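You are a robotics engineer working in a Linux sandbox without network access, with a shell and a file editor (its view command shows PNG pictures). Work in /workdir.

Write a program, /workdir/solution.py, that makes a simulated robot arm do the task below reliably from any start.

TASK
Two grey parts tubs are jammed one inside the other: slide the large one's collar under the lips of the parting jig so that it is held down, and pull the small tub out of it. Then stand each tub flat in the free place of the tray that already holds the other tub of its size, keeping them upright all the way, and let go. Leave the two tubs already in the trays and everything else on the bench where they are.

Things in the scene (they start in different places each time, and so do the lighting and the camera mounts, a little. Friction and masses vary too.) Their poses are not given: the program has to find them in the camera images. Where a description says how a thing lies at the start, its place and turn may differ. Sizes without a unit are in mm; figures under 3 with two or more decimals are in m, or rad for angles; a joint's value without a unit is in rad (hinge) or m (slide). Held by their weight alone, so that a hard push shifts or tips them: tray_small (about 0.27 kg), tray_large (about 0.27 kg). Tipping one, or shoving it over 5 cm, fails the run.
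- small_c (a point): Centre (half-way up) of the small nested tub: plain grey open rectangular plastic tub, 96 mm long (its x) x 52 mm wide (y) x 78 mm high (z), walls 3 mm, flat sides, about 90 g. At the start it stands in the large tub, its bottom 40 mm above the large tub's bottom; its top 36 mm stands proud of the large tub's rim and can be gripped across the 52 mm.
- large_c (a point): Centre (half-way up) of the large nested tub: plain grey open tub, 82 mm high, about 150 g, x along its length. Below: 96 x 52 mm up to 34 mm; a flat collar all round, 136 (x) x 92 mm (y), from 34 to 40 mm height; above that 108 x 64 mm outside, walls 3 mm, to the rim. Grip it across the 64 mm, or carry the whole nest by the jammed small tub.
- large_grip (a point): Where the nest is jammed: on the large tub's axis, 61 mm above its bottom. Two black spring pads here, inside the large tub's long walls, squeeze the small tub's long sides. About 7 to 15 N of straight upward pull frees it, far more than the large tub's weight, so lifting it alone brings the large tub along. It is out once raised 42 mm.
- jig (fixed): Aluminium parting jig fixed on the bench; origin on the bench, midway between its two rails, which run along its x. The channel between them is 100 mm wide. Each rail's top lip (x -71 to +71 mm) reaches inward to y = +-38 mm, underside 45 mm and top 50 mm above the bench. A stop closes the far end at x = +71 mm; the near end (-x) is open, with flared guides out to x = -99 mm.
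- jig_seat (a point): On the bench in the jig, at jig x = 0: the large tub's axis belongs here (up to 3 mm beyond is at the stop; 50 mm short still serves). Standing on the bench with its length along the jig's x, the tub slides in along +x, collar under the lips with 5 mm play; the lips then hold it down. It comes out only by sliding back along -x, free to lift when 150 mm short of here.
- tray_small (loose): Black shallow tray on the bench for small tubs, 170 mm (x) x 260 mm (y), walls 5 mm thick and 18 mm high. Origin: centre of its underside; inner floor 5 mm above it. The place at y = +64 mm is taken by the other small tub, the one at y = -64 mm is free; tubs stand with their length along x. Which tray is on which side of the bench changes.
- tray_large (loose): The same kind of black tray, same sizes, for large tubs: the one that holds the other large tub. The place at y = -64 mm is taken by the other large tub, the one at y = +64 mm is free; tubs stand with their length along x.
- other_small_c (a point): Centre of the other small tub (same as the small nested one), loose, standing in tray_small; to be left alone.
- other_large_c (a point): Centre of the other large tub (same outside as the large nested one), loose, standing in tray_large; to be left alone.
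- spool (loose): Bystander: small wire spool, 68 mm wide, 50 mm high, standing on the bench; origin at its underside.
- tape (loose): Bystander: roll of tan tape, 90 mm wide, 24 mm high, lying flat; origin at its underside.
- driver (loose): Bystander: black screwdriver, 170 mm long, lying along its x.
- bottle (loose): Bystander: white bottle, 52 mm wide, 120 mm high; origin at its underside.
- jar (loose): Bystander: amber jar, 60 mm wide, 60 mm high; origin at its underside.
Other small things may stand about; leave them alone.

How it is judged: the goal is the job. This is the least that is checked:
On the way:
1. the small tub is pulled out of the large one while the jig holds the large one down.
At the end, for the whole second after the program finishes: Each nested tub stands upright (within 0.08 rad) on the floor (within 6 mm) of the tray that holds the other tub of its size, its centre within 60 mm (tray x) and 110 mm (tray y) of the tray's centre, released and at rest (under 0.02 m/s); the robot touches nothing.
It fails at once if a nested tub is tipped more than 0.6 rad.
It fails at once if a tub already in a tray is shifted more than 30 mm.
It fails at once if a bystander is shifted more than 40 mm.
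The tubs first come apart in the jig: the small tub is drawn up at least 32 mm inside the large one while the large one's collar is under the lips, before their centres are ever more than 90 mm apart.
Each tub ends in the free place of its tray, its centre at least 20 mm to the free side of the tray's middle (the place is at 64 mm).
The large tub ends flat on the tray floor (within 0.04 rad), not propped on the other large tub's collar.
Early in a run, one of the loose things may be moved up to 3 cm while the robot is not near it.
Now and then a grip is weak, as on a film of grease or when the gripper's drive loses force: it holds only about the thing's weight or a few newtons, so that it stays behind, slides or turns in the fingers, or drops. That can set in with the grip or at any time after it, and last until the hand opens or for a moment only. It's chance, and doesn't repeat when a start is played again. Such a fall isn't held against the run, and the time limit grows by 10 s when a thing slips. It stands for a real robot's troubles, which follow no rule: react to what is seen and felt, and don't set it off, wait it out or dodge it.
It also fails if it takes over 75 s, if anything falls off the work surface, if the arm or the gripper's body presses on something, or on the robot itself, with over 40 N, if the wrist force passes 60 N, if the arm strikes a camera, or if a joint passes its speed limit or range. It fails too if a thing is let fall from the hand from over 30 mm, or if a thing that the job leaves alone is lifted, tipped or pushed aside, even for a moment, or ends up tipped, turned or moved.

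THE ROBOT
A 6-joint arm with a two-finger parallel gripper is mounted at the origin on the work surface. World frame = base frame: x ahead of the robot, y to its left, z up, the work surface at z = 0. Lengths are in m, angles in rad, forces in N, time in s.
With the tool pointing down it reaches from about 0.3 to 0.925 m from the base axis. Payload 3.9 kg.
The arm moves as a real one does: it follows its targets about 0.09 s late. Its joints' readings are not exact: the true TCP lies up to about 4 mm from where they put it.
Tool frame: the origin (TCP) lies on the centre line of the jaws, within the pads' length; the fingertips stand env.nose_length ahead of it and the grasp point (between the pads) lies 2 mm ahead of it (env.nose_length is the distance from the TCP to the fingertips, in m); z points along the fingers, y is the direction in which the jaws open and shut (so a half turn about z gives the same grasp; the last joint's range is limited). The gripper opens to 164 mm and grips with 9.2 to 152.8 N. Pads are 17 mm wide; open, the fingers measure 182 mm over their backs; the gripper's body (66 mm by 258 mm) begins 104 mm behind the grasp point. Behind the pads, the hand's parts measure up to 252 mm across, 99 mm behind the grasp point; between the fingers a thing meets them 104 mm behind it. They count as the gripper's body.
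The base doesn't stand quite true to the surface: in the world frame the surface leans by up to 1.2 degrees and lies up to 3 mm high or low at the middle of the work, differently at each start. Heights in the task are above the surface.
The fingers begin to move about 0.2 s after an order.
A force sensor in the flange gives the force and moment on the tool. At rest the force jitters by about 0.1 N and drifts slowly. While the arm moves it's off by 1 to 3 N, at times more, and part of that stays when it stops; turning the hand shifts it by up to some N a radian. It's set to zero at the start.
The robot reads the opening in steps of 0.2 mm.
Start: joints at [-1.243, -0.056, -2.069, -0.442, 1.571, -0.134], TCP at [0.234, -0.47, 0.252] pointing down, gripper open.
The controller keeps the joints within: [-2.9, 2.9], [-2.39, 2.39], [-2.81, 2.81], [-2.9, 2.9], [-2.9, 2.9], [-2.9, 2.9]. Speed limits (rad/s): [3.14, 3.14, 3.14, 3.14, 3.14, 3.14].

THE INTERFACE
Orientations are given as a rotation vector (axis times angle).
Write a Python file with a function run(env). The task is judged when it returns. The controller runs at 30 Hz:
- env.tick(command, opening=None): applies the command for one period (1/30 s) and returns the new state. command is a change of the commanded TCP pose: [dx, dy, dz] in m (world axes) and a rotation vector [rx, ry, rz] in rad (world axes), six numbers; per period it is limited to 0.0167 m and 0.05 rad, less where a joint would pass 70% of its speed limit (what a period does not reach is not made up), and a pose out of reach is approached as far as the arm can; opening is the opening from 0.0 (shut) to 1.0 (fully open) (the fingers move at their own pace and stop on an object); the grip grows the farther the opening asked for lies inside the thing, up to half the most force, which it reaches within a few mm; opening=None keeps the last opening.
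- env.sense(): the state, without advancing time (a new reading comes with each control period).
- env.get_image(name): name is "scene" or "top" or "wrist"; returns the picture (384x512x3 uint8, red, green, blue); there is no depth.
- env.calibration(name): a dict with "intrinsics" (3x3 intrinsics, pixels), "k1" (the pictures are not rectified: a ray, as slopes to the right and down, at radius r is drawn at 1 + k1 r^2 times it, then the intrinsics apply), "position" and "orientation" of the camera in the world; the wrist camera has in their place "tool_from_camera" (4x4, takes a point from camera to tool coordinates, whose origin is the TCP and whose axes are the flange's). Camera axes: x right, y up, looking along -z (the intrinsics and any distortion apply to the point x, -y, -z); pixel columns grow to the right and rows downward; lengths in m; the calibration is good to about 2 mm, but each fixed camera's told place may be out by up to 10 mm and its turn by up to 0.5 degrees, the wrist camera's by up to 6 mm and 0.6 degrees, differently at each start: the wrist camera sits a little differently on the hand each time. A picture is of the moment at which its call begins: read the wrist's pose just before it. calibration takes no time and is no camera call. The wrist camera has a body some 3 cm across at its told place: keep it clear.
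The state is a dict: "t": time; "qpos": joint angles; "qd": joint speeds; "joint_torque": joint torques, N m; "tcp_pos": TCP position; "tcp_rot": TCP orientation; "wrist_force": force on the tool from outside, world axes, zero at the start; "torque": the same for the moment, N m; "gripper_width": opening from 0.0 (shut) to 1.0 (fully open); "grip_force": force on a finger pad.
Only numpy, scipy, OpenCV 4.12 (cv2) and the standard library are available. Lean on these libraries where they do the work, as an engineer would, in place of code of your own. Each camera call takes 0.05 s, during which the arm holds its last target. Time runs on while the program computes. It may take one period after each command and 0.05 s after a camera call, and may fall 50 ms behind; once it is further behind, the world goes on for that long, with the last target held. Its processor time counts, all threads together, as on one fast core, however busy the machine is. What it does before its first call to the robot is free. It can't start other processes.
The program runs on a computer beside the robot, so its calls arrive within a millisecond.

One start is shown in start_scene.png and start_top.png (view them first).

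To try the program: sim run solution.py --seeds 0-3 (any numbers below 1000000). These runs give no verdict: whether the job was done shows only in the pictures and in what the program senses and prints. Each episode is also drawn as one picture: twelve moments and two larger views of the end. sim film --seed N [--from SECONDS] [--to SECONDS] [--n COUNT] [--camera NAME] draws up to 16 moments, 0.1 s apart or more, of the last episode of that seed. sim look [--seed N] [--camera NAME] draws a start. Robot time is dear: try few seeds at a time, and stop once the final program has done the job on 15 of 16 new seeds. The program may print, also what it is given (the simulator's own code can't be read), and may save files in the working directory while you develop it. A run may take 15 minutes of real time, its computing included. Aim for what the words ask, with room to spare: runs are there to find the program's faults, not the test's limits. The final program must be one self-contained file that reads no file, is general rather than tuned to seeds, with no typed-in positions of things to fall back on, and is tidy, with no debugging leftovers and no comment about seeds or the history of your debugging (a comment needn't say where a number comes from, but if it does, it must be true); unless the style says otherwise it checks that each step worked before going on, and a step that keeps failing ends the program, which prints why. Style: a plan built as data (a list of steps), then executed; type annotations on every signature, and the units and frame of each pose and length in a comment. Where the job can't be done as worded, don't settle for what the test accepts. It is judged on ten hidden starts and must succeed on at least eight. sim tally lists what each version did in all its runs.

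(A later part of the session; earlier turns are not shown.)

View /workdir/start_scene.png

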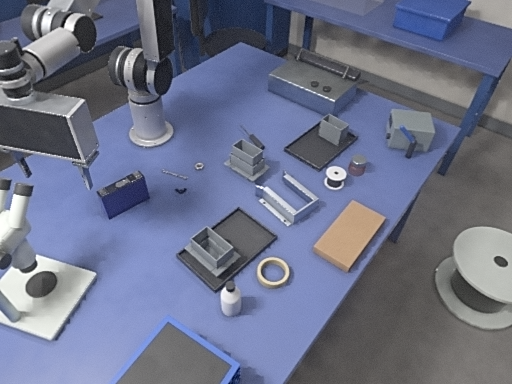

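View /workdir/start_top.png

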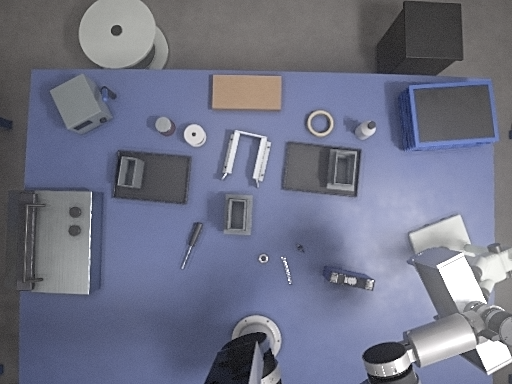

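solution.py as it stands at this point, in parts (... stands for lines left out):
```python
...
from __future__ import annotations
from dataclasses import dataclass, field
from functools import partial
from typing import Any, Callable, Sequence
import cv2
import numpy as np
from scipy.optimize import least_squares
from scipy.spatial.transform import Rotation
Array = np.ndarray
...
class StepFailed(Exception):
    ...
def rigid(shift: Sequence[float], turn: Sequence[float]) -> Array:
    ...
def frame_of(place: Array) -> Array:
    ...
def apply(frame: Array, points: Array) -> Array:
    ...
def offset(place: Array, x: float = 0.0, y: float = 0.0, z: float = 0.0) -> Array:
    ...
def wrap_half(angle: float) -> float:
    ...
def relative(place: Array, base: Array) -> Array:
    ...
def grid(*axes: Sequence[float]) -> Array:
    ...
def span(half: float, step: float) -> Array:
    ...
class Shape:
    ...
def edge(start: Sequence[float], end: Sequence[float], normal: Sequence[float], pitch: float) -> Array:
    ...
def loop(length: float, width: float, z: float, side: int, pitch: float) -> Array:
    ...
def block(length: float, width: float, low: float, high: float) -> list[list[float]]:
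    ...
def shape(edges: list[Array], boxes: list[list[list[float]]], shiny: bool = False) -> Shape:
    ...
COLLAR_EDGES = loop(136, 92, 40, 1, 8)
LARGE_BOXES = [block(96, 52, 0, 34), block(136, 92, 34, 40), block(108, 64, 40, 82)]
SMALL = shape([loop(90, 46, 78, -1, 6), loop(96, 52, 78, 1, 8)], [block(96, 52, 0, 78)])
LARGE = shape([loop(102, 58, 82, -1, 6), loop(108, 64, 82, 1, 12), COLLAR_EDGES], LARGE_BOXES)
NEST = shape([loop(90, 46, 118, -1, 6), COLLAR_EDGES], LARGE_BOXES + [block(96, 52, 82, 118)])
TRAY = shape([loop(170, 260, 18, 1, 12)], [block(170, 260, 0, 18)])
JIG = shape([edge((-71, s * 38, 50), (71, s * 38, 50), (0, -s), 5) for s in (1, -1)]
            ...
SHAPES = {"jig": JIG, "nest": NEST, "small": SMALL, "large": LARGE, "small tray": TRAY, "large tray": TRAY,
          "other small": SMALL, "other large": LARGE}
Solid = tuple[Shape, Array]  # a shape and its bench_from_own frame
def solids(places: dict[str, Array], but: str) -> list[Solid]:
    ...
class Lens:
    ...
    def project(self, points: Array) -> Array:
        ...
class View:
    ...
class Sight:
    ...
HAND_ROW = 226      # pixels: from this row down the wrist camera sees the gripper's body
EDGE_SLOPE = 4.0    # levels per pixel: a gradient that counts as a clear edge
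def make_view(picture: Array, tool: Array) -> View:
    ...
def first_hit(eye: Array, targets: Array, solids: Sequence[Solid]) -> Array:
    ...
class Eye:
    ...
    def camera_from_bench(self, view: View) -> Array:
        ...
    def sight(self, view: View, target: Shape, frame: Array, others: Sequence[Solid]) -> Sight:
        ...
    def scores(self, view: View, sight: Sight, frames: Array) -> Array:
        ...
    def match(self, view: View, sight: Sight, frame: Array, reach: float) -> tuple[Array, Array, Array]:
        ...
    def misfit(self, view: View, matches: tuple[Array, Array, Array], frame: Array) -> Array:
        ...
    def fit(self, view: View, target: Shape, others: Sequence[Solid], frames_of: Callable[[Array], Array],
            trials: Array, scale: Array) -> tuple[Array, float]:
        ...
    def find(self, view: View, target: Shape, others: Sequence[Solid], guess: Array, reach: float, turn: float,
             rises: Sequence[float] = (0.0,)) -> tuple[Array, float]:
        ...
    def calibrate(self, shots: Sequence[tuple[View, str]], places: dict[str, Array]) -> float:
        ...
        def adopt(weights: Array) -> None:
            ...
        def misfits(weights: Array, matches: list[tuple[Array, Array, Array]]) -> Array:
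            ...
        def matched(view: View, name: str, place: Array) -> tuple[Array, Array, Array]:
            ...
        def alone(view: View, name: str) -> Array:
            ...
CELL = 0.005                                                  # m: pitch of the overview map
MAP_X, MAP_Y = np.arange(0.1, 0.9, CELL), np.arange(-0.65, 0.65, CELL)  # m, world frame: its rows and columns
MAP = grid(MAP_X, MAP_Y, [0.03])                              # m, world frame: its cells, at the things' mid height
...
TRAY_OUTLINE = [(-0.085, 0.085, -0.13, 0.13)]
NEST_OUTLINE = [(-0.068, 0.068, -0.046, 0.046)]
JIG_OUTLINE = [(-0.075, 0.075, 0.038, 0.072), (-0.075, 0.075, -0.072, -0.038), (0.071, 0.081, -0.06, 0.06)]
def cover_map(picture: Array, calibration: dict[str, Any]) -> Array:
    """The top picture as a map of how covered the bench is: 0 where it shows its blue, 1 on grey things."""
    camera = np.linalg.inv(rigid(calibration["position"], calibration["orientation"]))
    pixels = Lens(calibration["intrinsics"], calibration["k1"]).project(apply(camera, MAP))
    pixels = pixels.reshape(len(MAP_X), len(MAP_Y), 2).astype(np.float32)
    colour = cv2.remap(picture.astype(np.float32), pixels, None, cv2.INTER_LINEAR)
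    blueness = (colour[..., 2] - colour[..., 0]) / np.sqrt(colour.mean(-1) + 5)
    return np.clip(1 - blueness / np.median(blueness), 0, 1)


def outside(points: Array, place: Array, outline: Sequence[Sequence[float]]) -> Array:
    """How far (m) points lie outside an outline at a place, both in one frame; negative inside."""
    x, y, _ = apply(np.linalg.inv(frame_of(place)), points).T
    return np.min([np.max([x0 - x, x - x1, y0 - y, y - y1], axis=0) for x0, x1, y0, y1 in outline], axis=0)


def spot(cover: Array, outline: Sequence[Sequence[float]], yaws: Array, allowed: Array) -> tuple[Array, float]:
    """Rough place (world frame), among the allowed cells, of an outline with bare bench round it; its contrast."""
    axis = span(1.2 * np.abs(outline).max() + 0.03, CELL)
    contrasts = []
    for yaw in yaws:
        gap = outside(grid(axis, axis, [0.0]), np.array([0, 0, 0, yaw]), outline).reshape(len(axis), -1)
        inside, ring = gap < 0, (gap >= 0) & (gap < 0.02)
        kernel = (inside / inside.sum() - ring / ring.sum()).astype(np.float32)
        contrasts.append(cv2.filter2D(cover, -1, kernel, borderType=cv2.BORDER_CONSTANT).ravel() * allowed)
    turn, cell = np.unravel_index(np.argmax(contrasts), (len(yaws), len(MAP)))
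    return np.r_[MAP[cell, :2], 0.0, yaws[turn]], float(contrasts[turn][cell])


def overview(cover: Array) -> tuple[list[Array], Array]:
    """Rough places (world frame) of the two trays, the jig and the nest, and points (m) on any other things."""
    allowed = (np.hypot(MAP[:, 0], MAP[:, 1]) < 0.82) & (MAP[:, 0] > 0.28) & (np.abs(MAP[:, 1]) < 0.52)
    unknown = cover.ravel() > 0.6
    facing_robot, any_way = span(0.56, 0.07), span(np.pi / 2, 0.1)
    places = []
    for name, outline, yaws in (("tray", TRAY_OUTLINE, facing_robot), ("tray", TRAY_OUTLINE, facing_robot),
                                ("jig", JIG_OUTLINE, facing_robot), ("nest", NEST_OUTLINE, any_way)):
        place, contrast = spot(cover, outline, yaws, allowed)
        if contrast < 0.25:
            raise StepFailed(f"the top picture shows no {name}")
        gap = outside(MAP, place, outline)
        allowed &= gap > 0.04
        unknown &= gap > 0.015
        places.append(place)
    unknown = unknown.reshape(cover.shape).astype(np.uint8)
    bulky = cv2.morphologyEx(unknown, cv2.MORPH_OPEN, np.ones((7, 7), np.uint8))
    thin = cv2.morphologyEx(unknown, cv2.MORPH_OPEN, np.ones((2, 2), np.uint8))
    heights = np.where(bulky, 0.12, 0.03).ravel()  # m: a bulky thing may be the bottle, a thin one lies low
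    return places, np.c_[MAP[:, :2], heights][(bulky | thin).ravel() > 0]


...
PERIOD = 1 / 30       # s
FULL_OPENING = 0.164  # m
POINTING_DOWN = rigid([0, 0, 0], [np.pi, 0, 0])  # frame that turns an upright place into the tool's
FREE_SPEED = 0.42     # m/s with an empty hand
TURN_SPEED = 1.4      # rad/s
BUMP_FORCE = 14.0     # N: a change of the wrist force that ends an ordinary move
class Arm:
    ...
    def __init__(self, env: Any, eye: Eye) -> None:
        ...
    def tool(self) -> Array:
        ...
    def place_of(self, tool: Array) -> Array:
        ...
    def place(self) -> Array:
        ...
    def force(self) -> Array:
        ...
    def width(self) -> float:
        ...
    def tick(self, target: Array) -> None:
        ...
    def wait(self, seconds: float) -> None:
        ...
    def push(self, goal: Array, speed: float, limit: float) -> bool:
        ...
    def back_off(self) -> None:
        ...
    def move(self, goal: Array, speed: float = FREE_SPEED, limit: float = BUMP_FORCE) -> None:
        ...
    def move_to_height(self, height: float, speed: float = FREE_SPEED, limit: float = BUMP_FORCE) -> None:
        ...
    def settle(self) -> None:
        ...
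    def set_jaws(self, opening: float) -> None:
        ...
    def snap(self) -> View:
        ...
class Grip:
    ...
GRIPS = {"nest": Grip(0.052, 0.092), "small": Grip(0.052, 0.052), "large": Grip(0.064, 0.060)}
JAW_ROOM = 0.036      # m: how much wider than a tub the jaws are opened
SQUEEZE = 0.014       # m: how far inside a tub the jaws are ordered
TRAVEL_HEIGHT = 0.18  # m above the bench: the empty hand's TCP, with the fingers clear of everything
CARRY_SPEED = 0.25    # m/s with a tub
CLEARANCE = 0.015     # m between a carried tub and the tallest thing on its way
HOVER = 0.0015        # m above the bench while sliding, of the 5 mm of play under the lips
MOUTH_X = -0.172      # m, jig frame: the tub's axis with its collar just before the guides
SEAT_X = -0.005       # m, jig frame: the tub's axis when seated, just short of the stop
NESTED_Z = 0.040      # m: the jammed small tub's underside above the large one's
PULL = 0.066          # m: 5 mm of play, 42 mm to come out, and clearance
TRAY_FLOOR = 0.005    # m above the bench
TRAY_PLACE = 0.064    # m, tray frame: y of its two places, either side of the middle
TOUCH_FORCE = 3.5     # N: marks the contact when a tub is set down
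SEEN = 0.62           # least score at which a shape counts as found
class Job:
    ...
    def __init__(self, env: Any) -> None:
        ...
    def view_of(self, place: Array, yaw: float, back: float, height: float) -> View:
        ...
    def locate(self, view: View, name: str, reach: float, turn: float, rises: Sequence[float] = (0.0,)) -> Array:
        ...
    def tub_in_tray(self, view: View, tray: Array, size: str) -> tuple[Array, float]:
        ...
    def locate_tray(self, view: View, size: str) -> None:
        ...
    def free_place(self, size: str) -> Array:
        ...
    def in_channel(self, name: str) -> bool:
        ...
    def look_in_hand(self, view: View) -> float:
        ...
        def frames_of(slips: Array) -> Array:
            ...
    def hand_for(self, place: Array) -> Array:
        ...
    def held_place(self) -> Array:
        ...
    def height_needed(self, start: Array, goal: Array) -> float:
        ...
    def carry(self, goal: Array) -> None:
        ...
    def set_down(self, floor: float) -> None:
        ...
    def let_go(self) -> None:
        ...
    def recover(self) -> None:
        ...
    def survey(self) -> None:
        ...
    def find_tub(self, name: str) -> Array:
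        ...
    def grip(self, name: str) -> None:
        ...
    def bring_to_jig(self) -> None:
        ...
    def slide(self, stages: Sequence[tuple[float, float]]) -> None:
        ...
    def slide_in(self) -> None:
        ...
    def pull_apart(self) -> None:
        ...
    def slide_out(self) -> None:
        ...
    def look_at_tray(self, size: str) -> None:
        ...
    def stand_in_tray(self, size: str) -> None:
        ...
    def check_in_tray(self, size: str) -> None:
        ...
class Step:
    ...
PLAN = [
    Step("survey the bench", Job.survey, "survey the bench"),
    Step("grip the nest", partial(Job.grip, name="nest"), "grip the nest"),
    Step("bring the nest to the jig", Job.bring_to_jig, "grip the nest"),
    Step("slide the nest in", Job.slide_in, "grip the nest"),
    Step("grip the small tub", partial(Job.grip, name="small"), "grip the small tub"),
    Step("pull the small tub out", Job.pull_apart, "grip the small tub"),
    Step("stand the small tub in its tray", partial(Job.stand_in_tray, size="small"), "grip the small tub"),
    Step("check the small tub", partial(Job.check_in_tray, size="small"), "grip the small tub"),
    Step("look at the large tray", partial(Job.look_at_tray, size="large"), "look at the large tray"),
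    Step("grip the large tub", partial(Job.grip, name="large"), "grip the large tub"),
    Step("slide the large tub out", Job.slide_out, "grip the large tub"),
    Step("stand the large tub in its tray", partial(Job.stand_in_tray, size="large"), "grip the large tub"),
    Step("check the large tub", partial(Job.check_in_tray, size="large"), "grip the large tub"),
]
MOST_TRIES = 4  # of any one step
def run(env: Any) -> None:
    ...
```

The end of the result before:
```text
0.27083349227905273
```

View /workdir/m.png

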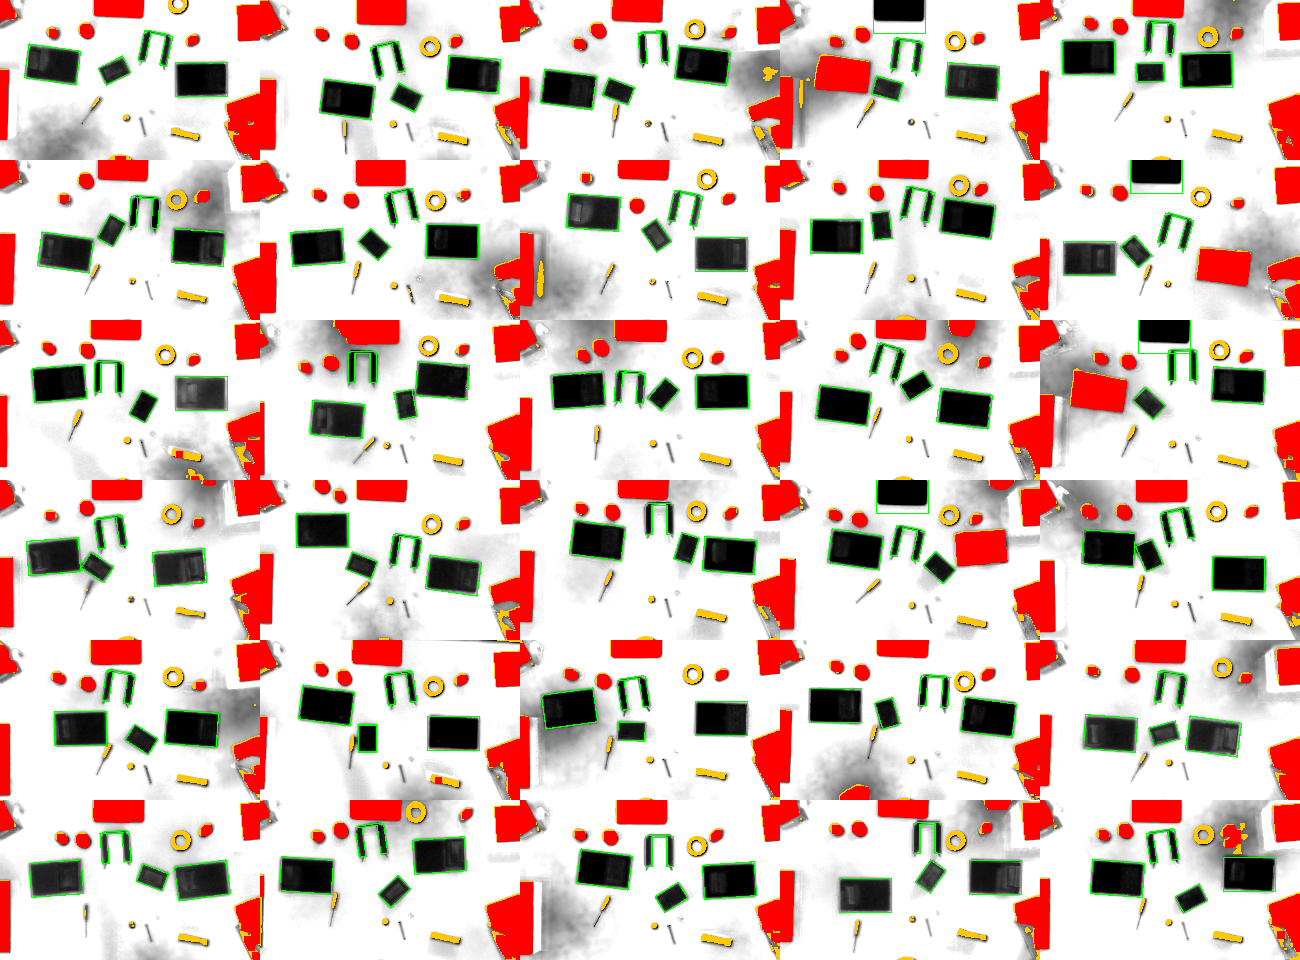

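```bash
cd /workdir; python3 - <<'E'
s=open('b_rest.py').read()
s=s.replace('''0 where it shows its blue, 1 on grey things."""''','''0 on its blue, 1 on grey, more on warm colours."""''')
s=s.replace("return np.clip(1 - blueness / np.median(blueness), 0, 1)","return np.maximum(1 - blueness / np.median(blueness), 0)")
s=s.replace('''    unknown = cover.ravel() > 0.6
''','''    grey = np.minimum(cover, np.clip(3.5 - 2 * cover, 0, 1))
    unknown = cover.ravel() > 0.6
''').replace("spot(cover, outline, yaws, allowed)","spot(grey, outline, yaws, allowed)").replace("def spot(cover:","def spot(grey:").replace("cv2.filter2D(cover,","cv2.filter2D(grey,")
open('b_rest.py','w').write(s)
E
cat a_vision.py b_rest.py > solution.py;  cat solution.py dbg_tail.py > dbg.py
cat > t3.py <<'E'
import solution as S
from solution import *
import pickle,time,glob
np.set_printoptions(precision=2,suppress=True)
c=pickle.load(open('d/p0.pkl','rb'))['top'][0]
sp=S.spot;R=[]
def spot2(g,o,y,a):
    p,s=sp(g,o,y,a);p2,s2=sp(g,o,y,a&(np.hypot(*(MAP[:,:2]-p[:2]).T)>(.17 if o is TRAY_OUTLINE else .06)));R.append(f'{p[[0,1,3]]} {s:.2f}/{s2:.2f}');return p,s
S.spot=spot2
for f in sorted(glob.glob('d/top_*.png')):
    R.clear();overview(cover_map(cv2.imread(f)[...,::-1],c));print(f[6:-4],*R,sep=' | ')
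E
python3 t3.py
```

```text
10 | [ 0.5  -0.36  0.  ] 0.81/0.75 | [ 0.58  0.39 -0.14] 0.75/0.32 | [ 0.66 -0.13 -0.21] 0.63/0.35 | [ 0.55  0.08 -1.1 ] 0.67/0.39
11 | [ 0.4   0.21 -0.14] 0.81/0.79 | [ 0.53 -0.42 -0.07] 0.79/0.28 | [0.6  0.01 0.21] 0.68/0.36 | [ 0.41 -0.08  1.1 ] 0.71/0.43
12 | [ 0.45  0.41 -0.14] 0.77/0.75 | [ 0.57 -0.26 -0.14] 0.75/0.33 | [ 0.66 -0.02  0.07] 0.67/0.40 | [0.44 0.16 1.2 ] 0.71/0.41
13 | [ 0.49 -0.31 -0.07] 0.74/0.51 | [ 0.53  0.33 -0.14] 0.51/0.29 | [ 0.62  0.02 -0.14] 0.61/0.30 | [0.46 0.11 1.3 ] 0.60/0.41
14 | [ 0.55 -0.18  0.  ] 0.75/0.75 | [0.61 0.41 0.  ] 0.75/0.31 | [ 0.71  0.05 -0.07] 0.57/0.33 | [0.54 0.1  1.6 ] 0.69/0.41
15 | [ 0.44  0.32 -0.14] 0.73/0.65 | [ 0.46 -0.34 -0.07] 0.65/0.28 | [ 0.64 -0.07 -0.07] 0.64/0.38 | [ 0.55  0.09 -0.5 ] 0.61/0.43
16 | [0.46 0.36 0.07] 0.84/0.75 | [ 0.49 -0.31  0.  ] 0.75/0.27 | [ 0.67 -0.06  0.21] 0.64/0.37 | [0.48 0.08 0.8 ] 0.75/0.42
17 | [ 0.43 -0.36  0.  ] 0.73/0.69 | [ 0.64  0.28 -0.07] 0.69/0.24 | [ 0.66 -0.18 -0.21] 0.57/0.29 | [ 0.52 -0.03  0.6 ] 0.64/0.37
18 | [0.52 0.37 0.  ] 0.83/0.76 | [ 0.61 -0.29 -0.14] 0.76/0.32 | [ 0.68 -0.04 -0.21] 0.61/0.36 | [0.57 0.14 0.1 ] 0.72/0.39
19 | [0.41 0.4  0.  ] 0.72/0.65 | [ 0.37 -0.27 -0.14] 0.65/0.32 | [ 0.54 -0.03 -0.28] 0.64/0.35 | [0.44 0.17 0.7 ] 0.65/0.40
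20 | [0.58 0.35 0.07] 0.81/0.62 | [ 0.53 -0.36  0.  ] 0.62/0.31 | [0.61 0.11 0.  ] 0.72/0.40 | [ 0.47 -0.07 -0.5 ] 0.75/0.40
21 | [ 0.6  -0.26 -0.07] 0.75/0.67 | [ 0.4   0.26 -0.07] 0.67/0.33 | [0.66 0.14 0.  ] 0.52/0.33 | [ 0.48 -0.08  0.2 ] 0.65/0.41
22 | [ 0.54 -0.36  0.  ] 0.79/0.74 | [0.55 0.36 0.07] 0.74/0.39 | [ 0.56  0.1  -0.07] 0.59/0.42 | [ 0.53 -0.07 -0.7 ] 0.70/0.42
23 | [ 0.46 -0.27 -0.14] 0.82/0.81 | [ 0.47  0.33 -0.14] 0.81/0.34 | [ 0.69  0.11 -0.28] 0.64/0.37 | [ 0.57 -0.03 -1.  ] 0.74/0.40
24 | [ 0.57 -0.34 -0.07] 0.83/0.51 | [ 0.53  0.35 -0.14] 0.51/0.28 | [ 0.67 -0.06  0.  ] 0.66/0.39 | [0.48 0.1  0.8 ] 0.60/0.41
25 | [ 0.46 -0.25  0.07] 0.67/0.65 | [0.52 0.38 0.07] 0.65/0.30 | [0.64 0.1  0.14] 0.58/0.29 | [0.46 0.16 1.  ] 0.55/0.41
26 | [0.65 0.34 0.  ] 0.81/0.72 | [ 0.42 -0.32 -0.14] 0.72/0.27 | [ 0.54 -0.08 -0.14] 0.63/0.36 | [0.47 0.14 1.2 ] 0.68/0.41
27 | [ 0.52 -0.4  -0.07] 0.81/0.76 | [ 0.6   0.26 -0.14] 0.76/0.32 | [ 0.71 -0.05  0.  ] 0.60/0.38 | [ 0.56 -0.18 -0.3 ] 0.73/0.41
28 | [ 0.55  0.27 -0.14] 0.77/0.72 | [ 0.56 -0.36  0.07] 0.72/0.29 | [ 0.58  0.01 -0.21] 0.65/0.35 | [ 0.46 -0.15  0.8 ] 0.71/0.40
29 | [ 0.43 -0.34  0.  ] 0.80/0.67 | [ 0.56  0.31 -0.07] 0.67/0.36 | [ 0.67 -0.04  0.21] 0.68/0.39 | [0.52 0.1  0.4 ] 0.63/0.41
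30 | [0.46 0.25 0.  ] 0.72/0.69 | [ 0.46 -0.31 -0.07] 0.69/0.28 | [ 0.66  0.06 -0.14] 0.60/0.37 | [ 0.4  -0.06  1.  ] 0.69/0.41
31 | [ 0.43 -0.32  0.  ] 0.85/0.80 | [ 0.57  0.32 -0.14] 0.80/0.35 | [ 0.66 -0.05  0.14] 0.63/0.37 | [0.41 0.11 0.  ] 0.74/0.42
32 | [ 0.51 -0.36  0.  ] 0.82/0.53 | [0.56 0.4  0.14] 0.53/0.29 | [0.63 0.08 0.14] 0.69/0.36 | [ 0.44  0.09 -1.6 ] 0.69/0.40
33 | [0.57 0.37 0.  ] 0.82/0.77 | [ 0.51 -0.39 -0.14] 0.77/0.29 | [ 0.64 -0.12 -0.07] 0.71/0.42 | [0.53 0.11 0.3 ] 0.71/0.41
34 | [ 0.43  0.3  -0.07] 0.69/0.67 | [ 0.42 -0.22 -0.14] 0.67/0.30 | [ 0.66 -0.   -0.14] 0.57/0.34 | [ 0.43  0.03 -1.3 ] 0.62/0.40
35 | [ 0.5  -0.36  0.14] 0.67/0.67 | [0.51 0.37 0.07] 0.67/0.26 | [0.66 0.07 0.07] 0.56/0.34 | [ 0.51 -0.11  1.2 ] 0.59/0.40
36 | [ 0.52  0.42 -0.07] 0.71/0.71 | [ 0.62 -0.25  0.07] 0.71/0.35 | [0.7  0.09 0.14] 0.55/0.35 | [ 0.44 -0.02 -0.8 ] 0.65/0.41
37 | [ 0.5  -0.4   0.07] 0.82/0.79 | [ 0.55  0.23 -0.14] 0.79/0.27 | [ 0.64 -0.05  0.  ] 0.62/0.41 | [ 0.41 -0.11 -1.  ] 0.72/0.39
38 | [0.42 0.22 0.  ] 0.70/0.67 | [ 0.51 -0.43  0.  ] 0.67/0.27 | [ 0.71 -0.09  0.  ] 0.55/0.34 | [ 0.52 -0.1  -0.6 ] 0.59/0.40
39 | [ 0.51  0.26 -0.07] 0.80/0.65 | [ 0.53 -0.4   0.  ] 0.65/0.33 | [0.67 0.04 0.14] 0.67/0.39 | [ 0.41 -0.11 -1.1 ] 0.74/0.39
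```

```bash
cd /workdir; python3 - <<'E'
s=open('b_rest.py').read()
a=s.index("        inside, ring = gap < 0"); b=s.index("    turn, cell =")
s=s[:a]+'''        inside, ring = (cv2.filter2D(grey, -1, (zone / zone.sum()).astype(np.float32), borderType=cv2.BORDER_CONSTANT)
                        for zone in (gap < 0, (gap >= 0) & (gap < 0.02)))
        contrasts.append(((inside - ring) / (1.1 - ring)).ravel() * allowed)  # glare greys the bench as well
'''+s[b:]
open('b_rest.py','w').write(s)
E
cat > mk.sh <<'E'
cat a_vision.py b_rest.py > solution.py;  cat solution.py dbg_tail.py > dbg.py
E
sh mk.sh; python3 t3.py | sed 's/\[[^]]*\]//g' | paste - - ; sim run dbg.py --seeds 12-13; cat log/*.txt
```

```text
10 |  0.81/0.72 |  0.72/0.37 |  0.61/0.35 |  0.67/0.51	11 |  0.81/0.79 |  0.79/0.25 |  0.71/0.38 |  0.73/0.41
12 |  0.80/0.80 |  0.80/0.38 |  0.67/0.41 |  0.73/0.39	13 |  0.73/0.70 |  0.70/0.36 |  0.61/0.33 |  0.66/0.38
14 |  0.83/0.82 |  0.82/0.33 |  0.61/0.39 |  0.74/0.38	15 |  0.73/0.71 |  0.71/0.28 |  0.72/0.42 |  0.66/0.41
16 |  0.83/0.80 |  0.80/0.29 |  0.66/0.38 |  0.75/0.39	17 |  0.72/0.68 |  0.68/0.28 |  0.55/0.34 |  0.63/0.33
18 |  0.81/0.81 |  0.81/0.37 |  0.64/0.38 |  0.73/0.38	19 |  0.78/0.71 |  0.71/0.35 |  0.63/0.36 |  0.65/0.41
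20 |  0.82/0.60 |  0.60/0.31 |  0.72/0.40 |  0.75/0.40	21 |  0.77/0.69 |  0.69/0.35 |  0.72/0.45 |  0.69/0.39
22 |  0.85/0.82 |  0.82/0.37 |  0.63/0.54 |  0.75/0.47	23 |  0.82/0.81 |  0.81/0.33 |  0.66/0.44 |  0.80/0.40
24 |  0.83/0.75 |  0.75/0.35 |  0.65/0.45 |  0.66/0.38	25 |  0.69/0.65 |  0.65/0.34 |  0.62/0.32 |  0.64/0.40
26 |  0.80/0.71 |  0.71/0.26 |  0.64/0.37 |  0.70/0.38	27 |  0.81/0.81 |  0.81/0.37 |  0.67/0.46 |  0.74/0.41
28 |  0.80/0.80 |  0.80/0.32 |  0.66/0.38 |  0.73/0.41	29 |  0.84/0.82 |  0.82/0.43 |  0.70/0.40 |  0.76/0.38
30 |  0.81/0.76 |  0.76/0.31 |  0.63/0.41 |  0.72/0.39	31 |  0.83/0.83 |  0.83/0.32 |  0.67/0.39 |  0.81/0.44
32 |  0.82/0.78 |  0.78/0.28 |  0.72/0.41 |  0.74/0.37	33 |  0.84/0.84 |  0.84/0.34 |  0.70/0.45 |  0.75/0.37
34 |  0.70/0.65 |  0.65/0.32 |  0.61/0.36 |  0.63/0.40	35 |  0.70/0.68 |  0.68/0.29 |  0.57/0.38 |  0.63/0.41
36 |  0.80/0.75 |  0.75/0.38 |  0.65/0.39 |  0.67/0.47	37 |  0.83/0.80 |  0.80/0.25 |  0.62/0.41 |  0.73/0.37
38 |  0.72/0.70 |  0.70/0.28 |  0.62/0.40 |  0.59/0.40	39 |  0.81/0.80 |  0.80/0.35 |  0.68/0.41 |  0.74/0.40
seed 12: ran (42.23 s, 0.88 s of it while the program computed)
  peaks (forces smoothed over 0.04 s; joint_speed as a share of its limit): {'wrist_N': 7.02, 'joint_speed': 0.57}
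  printed:
    Done at 40.9 s: both tubs are seen standing in their trays.
    log 781ac5e8
seed 13: ran (62.87 s, 1.5 s of it while the program computed)
  peaks (forces smoothed over 0.04 s; joint_speed as a share of its limit): {'wrist_N': 27.47, 'joint_speed': 0.57}
  printed:
    19.1 s: could not slide the nest in: the nest has shifted in the fingers while sliding
    23.8 s: could not slide the nest in: the nest has shifted in the fingers while sliding
    34.9 s: could not stand the small tub in its tray: the small tub was not felt to touch down: it slides in the fingers
    48.7 s: could not slide the large tub out: the hand met something on its way
    Done at 61.5 s: both tubs are seen standing in their trays.
    log 02b975f2
seed 12 drawn, picture: /workdir/pics/film_7_12.png
seed 13 drawn, picture: /workdir/pics/film_7_13.png
2 run
  0.00 survey the bench
  9.59    fit jig [ 0.6169  0.0078  0.     -0.1259] 1.0
  9.59    fit nest [0.4554 0.1052 0.     1.3225] 0.97
  9.59    fit small tray [ 0.4937 -0.3296  0.     -0.0582] 0.97
  9.59    fit small tray [ 0.5217  0.3238  0.     -0.1204] 0.91
  9.59    fit large [ 0.4815 -0.4056  0.005  -0.0565] 0.46
  9.59    fit large [ 0.5114 -0.2748  0.005  -0.1367] 0.45
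  9.59    fit small [ 0.5079 -0.4144  0.005  -0.0587] 0.48
  9.59    fit small [ 0.5075 -0.2671  0.005  -0.126 ] 1.0
  9.59    fit large [ 0.5142  0.2621  0.005  -0.1169] 0.85
  9.59    fit large [ 0.5222  0.3903  0.005  -0.1226] 0.36
  9.59    fit small [ 0.5155  0.2698  0.005  -0.1089] 0.64
  9.59    fit small [ 0.5514  0.4067  0.005  -0.122 ] 0.51
  9.59    fit jig [ 0.6165  0.008   0.0035 -0.1259] 1.0
  9.59    fit jig [ 0.6242  0.008   0.0029 -0.1263] 1.0
  9.59    fit nest [0.4556 0.1051 0.0056 1.3225] 0.99
  9.59    fit small tray [ 0.4933 -0.3296  0.0027 -0.0582] 0.98
  9.59    fit small tray [ 0.5209  0.324   0.0057 -0.1207] 0.94
  9.59   cal 0.12499999999999845 [ 0.067   0.004  -0.2173] [-0.0093  0.0049  0.9999  0.0068]
  9.59    fit small tray [ 0.4928 -0.3249  0.     -0.059 ] 0.98
  9.59    fit small [ 0.4672 -0.4066  0.005  -0.0625] 0.39
  9.59    fit small [ 0.5059 -0.263   0.005  -0.1254] 1.0
  9.59    fit small tray [ 0.521   0.3286  0.     -0.1217] 0.95
  9.59    fit large [ 0.5129  0.2676  0.005  -0.1192] 0.9
  9.59    fit large [ 0.531   0.3921  0.005  -0.1219] 0.34
  9.59 grip the nest
 10.44    fit nest [0.451  0.1059 0.     1.321 ] 0.98
 12.26 bring the nest to the jig
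 13.99   carried at 0.059
 14.22    fit nest [-0.0006 -0.0006 -0.0036] 0.91
 14.22    fit nest [-0.0006 -0.0006 -0.0036] 0.91
 14.22   inhand 1.0 [-0.0006  0.     -0.1068]
 15.78   touch err mm -0.5
 15.78 slide the nest in
 19.14    fit nest [ 0.0003  0.0035 -0.0016] 0.67
 19.14    fit nest [ 0.0028 -0.0043 -0.1707] 0.79
 19.14   inhand 12.8 [ 0.0022  0.     -0.1192]
 19.14 FAIL the nest has shifted in the fingers while sliding
 20.69 grip the nest
 21.32    fit nest [ 0.6152  0.0112  0.     -0.13  ] 0.99
 23.32 bring the nest to the jig
 23.32 slide the nest in
 23.76    fit nest [-0.0008  0.0016 -0.0114] 0.52
 23.76    fit nest [ 0.0045 -0.0018 -0.1536] 0.69
 23.76   inhand 10.2 [ 0.0045  0.     -0.1151]
 23.76 FAIL the nest has shifted in the fingers while sliding
 25.21 grip the nest
 25.84    fit nest [ 0.6155  0.0117  0.     -0.1269] 0.97
 27.83 bring the nest to the jig
 27.83 slide the nest in
 28.23    fit nest [-0.0015  0.0058 -0.0147] 0.48
 28.23    fit nest [ 0.0157 -0.0237 -0.0009] 0.44
 28.23   inhand 6.6 [-0.0015  0.     -0.1009]
 28.23 grip the small tub
 28.23 pull the small tub out
 29.82    fit small [ 0.0009 -0.0167  0.0004] 0.4
 29.82    fit small [ 0.0359 -0.0073 -0.3102] 0.38
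 29.82   inhand 16.8 [-0.0005  0.     -0.0777]
 30.33 stand the small tub in its tray
 32.27   carried at 0.106
 32.50    fit small [-0.0031  0.0014 -0.0022] 0.57
 32.50    fit small [-0.0079 -0.039   0.2018] 0.62
 32.50   inhand 3.5 [-0.0037  0.     -0.0764]
 32.50    fit small tray [ 0.493  -0.3249  0.     -0.0558] 0.94
 34.88 FAIL the small tub was not felt to touch down: it slides in the fingers
 36.25 grip the small tub
 36.92    fit small [ 0.4913 -0.3897  0.0062 -0.0303] 0.96
 39.12 pull the small tub out
 39.12 stand the small tub in its tray
 39.48   carried at 0.033
 39.72    fit small [-0.0008 -0.0008 -0.0007] 0.93
 39.72    fit small [-0.0008 -0.0008 -0.0007] 0.93
 39.72   inhand 1.1 [-0.0008  0.     -0.0668]
 39.72    fit small tray [ 0.4922 -0.325   0.     -0.0593] 0.92
 41.00   touch err mm 0.7
 42.23 check the small tub
 42.80    fit small [ 0.4893 -0.389   0.006  -0.0586] 0.98
 42.80   final [ 0.0009 -0.0641  0.006   0.0007]
 42.80 look at the large tray
 45.12    fit small tray [ 0.521   0.3286  0.     -0.1221] 0.95
 45.12 grip the large tub
 46.53    fit large [ 0.6161  0.0207 -0.     -0.1447] 0.64
 48.48 slide the large tub out
 48.68 FAIL the hand met something on its way
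 49.98 grip the large tub
 50.62    fit large [ 0.6152  0.0146  0.0005 -0.1177] 0.85
 52.95 slide the large tub out
 55.08    fit large [-0.0005 -0.0015 -0.006 ] 0.85
 55.08    fit large [-0.0005 -0.0015 -0.0058] 0.85
 55.08   inhand 1.8 [-0.0005  0.     -0.0757]
 55.08 stand the large tub in its tray
 57.60   carried at 0.102
 57.83    fit large [-0.0001  0.0004  0.0058] 0.92
 57.83    fit large [-0.0002  0.0004  0.0056] 0.92
 57.83   inhand 0.7 [-0.0006  0.     -0.0756]
 57.83    fit small tray [ 0.521   0.3293  0.     -0.1222] 0.96
 59.75   touch err mm -0.1
 60.95 check the large tub
 61.52    fit large [ 0.5294  0.3934  0.0065 -0.1348] 0.88
 61.52   final [ 0.0006  0.0647  0.0065 -0.0125]
  0.00 survey the bench
  9.47    fit jig [ 0.6675 -0.0346  0.      0.084 ] 0.93
  9.47    fit nest [0.4407 0.1352 0.     1.25  ] 0.98
  9.47    fit small tray [ 0.5917 -0.2857  0.     -0.0763] 0.86
  9.47    fit small tray [ 0.4444  0.3884  0.     -0.0943] 0.99
  9.47    fit large [ 0.5782 -0.3472  0.005  -0.0755] 0.31
  9.47    fit large [ 0.5966 -0.2159  0.005  -0.1377] 0.47
  9.47    fit small [ 0.6022 -0.3716  0.005  -0.0825] 0.49
  9.47    fit small [ 0.6024 -0.222   0.005  -0.1387] 0.81
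  9.47    fit large [ 0.4352  0.3236  0.005  -0.0999] 0.98
  9.47    fit large [ 0.4532  0.4624  0.005  -0.0905] 0.41
  9.47    fit small [ 0.4292  0.3308  0.005  -0.1009] 0.57
  9.47    fit small [ 0.4697  0.4675  0.005  -0.0917] 0.5
  9.47    fit jig [ 0.6654 -0.0344  0.0074  0.0833] 1.0
  9.47    fit jig [ 0.6621 -0.0328  0.0077  0.0842] 1.0
  9.47    fit nest [0.4407 0.1351 0.0037 1.2484] 0.98
  9.47    fit small tray [ 0.5894 -0.2826  0.0095 -0.0789] 0.97
  9.47    fit small tray [ 0.4442  0.3883  0.0011 -0.0941] 0.99
  9.47   cal 0.1249999999999988 [ 0.0676  0.0056 -0.2172] [ 0.0109 -0.0097  0.9999 -0.0025]
  9.47    fit small tray [ 0.5882 -0.2846  0.     -0.0792] 0.97
  9.47    fit small [ 0.6033 -0.3712  0.005  -0.079 ] 0.47
  9.47    fit small [ 0.6003 -0.2258  0.005  -0.1404] 0.98
  9.47    fit small tray [ 0.4429  0.3865  0.     -0.0945] 0.99
  9.47    fit large [ 0.4346  0.3216  0.005  -0.0984] 0.98
  9.47    fit large [ 0.4519  0.4599  0.005  -0.0979] 0.41
  9.47 grip the nest
 10.31    fit nest [ 0.4426  0.1329 -0.      1.2501] 0.97
 12.12 bring the nest to the jig
 13.66   carried at 0.059
 13.89    fit nest [0.0011 0.0006 0.0069] 0.9
 13.89    fit nest [0.0086 0.0031 0.1125] 0.9
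 13.89   inhand 1.5 [ 0.0011  0.     -0.1057]
 15.34   touch err mm 1.2
 15.34 slide the nest in
 18.64    fit nest [0.0002 0.0028 0.0077] 0.79
 18.64    fit nest [ 0.01    0.0022 -0.0726] 0.84
 18.64   inhand 3.2 [ 0.0014  0.     -0.1033]
 18.64 grip the small tub
 18.64 pull the small tub out
 20.26    fit small [-0.0005 -0.004  -0.0016] 0.48
 20.26    fit small [ 0.0256 -0.0085  0.2028] 0.55
 20.26   inhand 4.1 [ 0.0009  0.     -0.0674]
 20.48 stand the small tub in its tray
 22.01   carried at 0.106
 22.24    fit small [0.0002 0.0019 0.0005] 0.88
 22.24    fit small [ 0.0058 -0.0043 -0.2884] 0.81
 22.24   inhand 2.0 [ 0.0011  0.     -0.0655]
 22.24    fit small tray [ 0.5885 -0.2842  0.     -0.0789] 0.98
 24.02   touch err mm 2.3
 25.26 check the small tub
 25.82    fit small [ 0.5832 -0.3487  0.0067 -0.0832] 0.96
 25.82   final [-0.0002 -0.0647  0.0067 -0.0043]
 25.82 look at the large tray
 28.24    fit small tray [ 0.4427  0.3867  0.     -0.0939] 0.99
 28.24 grip the large tub
 30.06    fit large [ 0.6573 -0.0375  0.      0.0675] 0.78
 31.98 slide the large tub out
 34.04    fit large [0.0008 0.0018 0.0034] 0.95
 34.04    fit large [0.0008 0.0017 0.0034] 0.95
 34.04   inhand 2.1 [ 0.0008  0.     -0.0724]
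 34.04 stand the large tub in its tray
 37.06   carried at 0.102
 37.29    fit large [-0.     -0.0004  0.0049] 0.96
 37.29    fit large [-0.     -0.0004  0.0046] 0.96
 37.29   inhand 0.6 [ 0.0008  0.     -0.073 ]
 37.29    fit small tray [ 0.4431  0.3869  0.     -0.0951] 0.99
 39.11   touch err mm 1.3
 40.31 check the large tub
 40.88    fit large [ 0.4487  0.4494  0.0063 -0.091 ] 0.94
 40.88   final [-0.0003  0.0627  0.0063  0.004 ]
```

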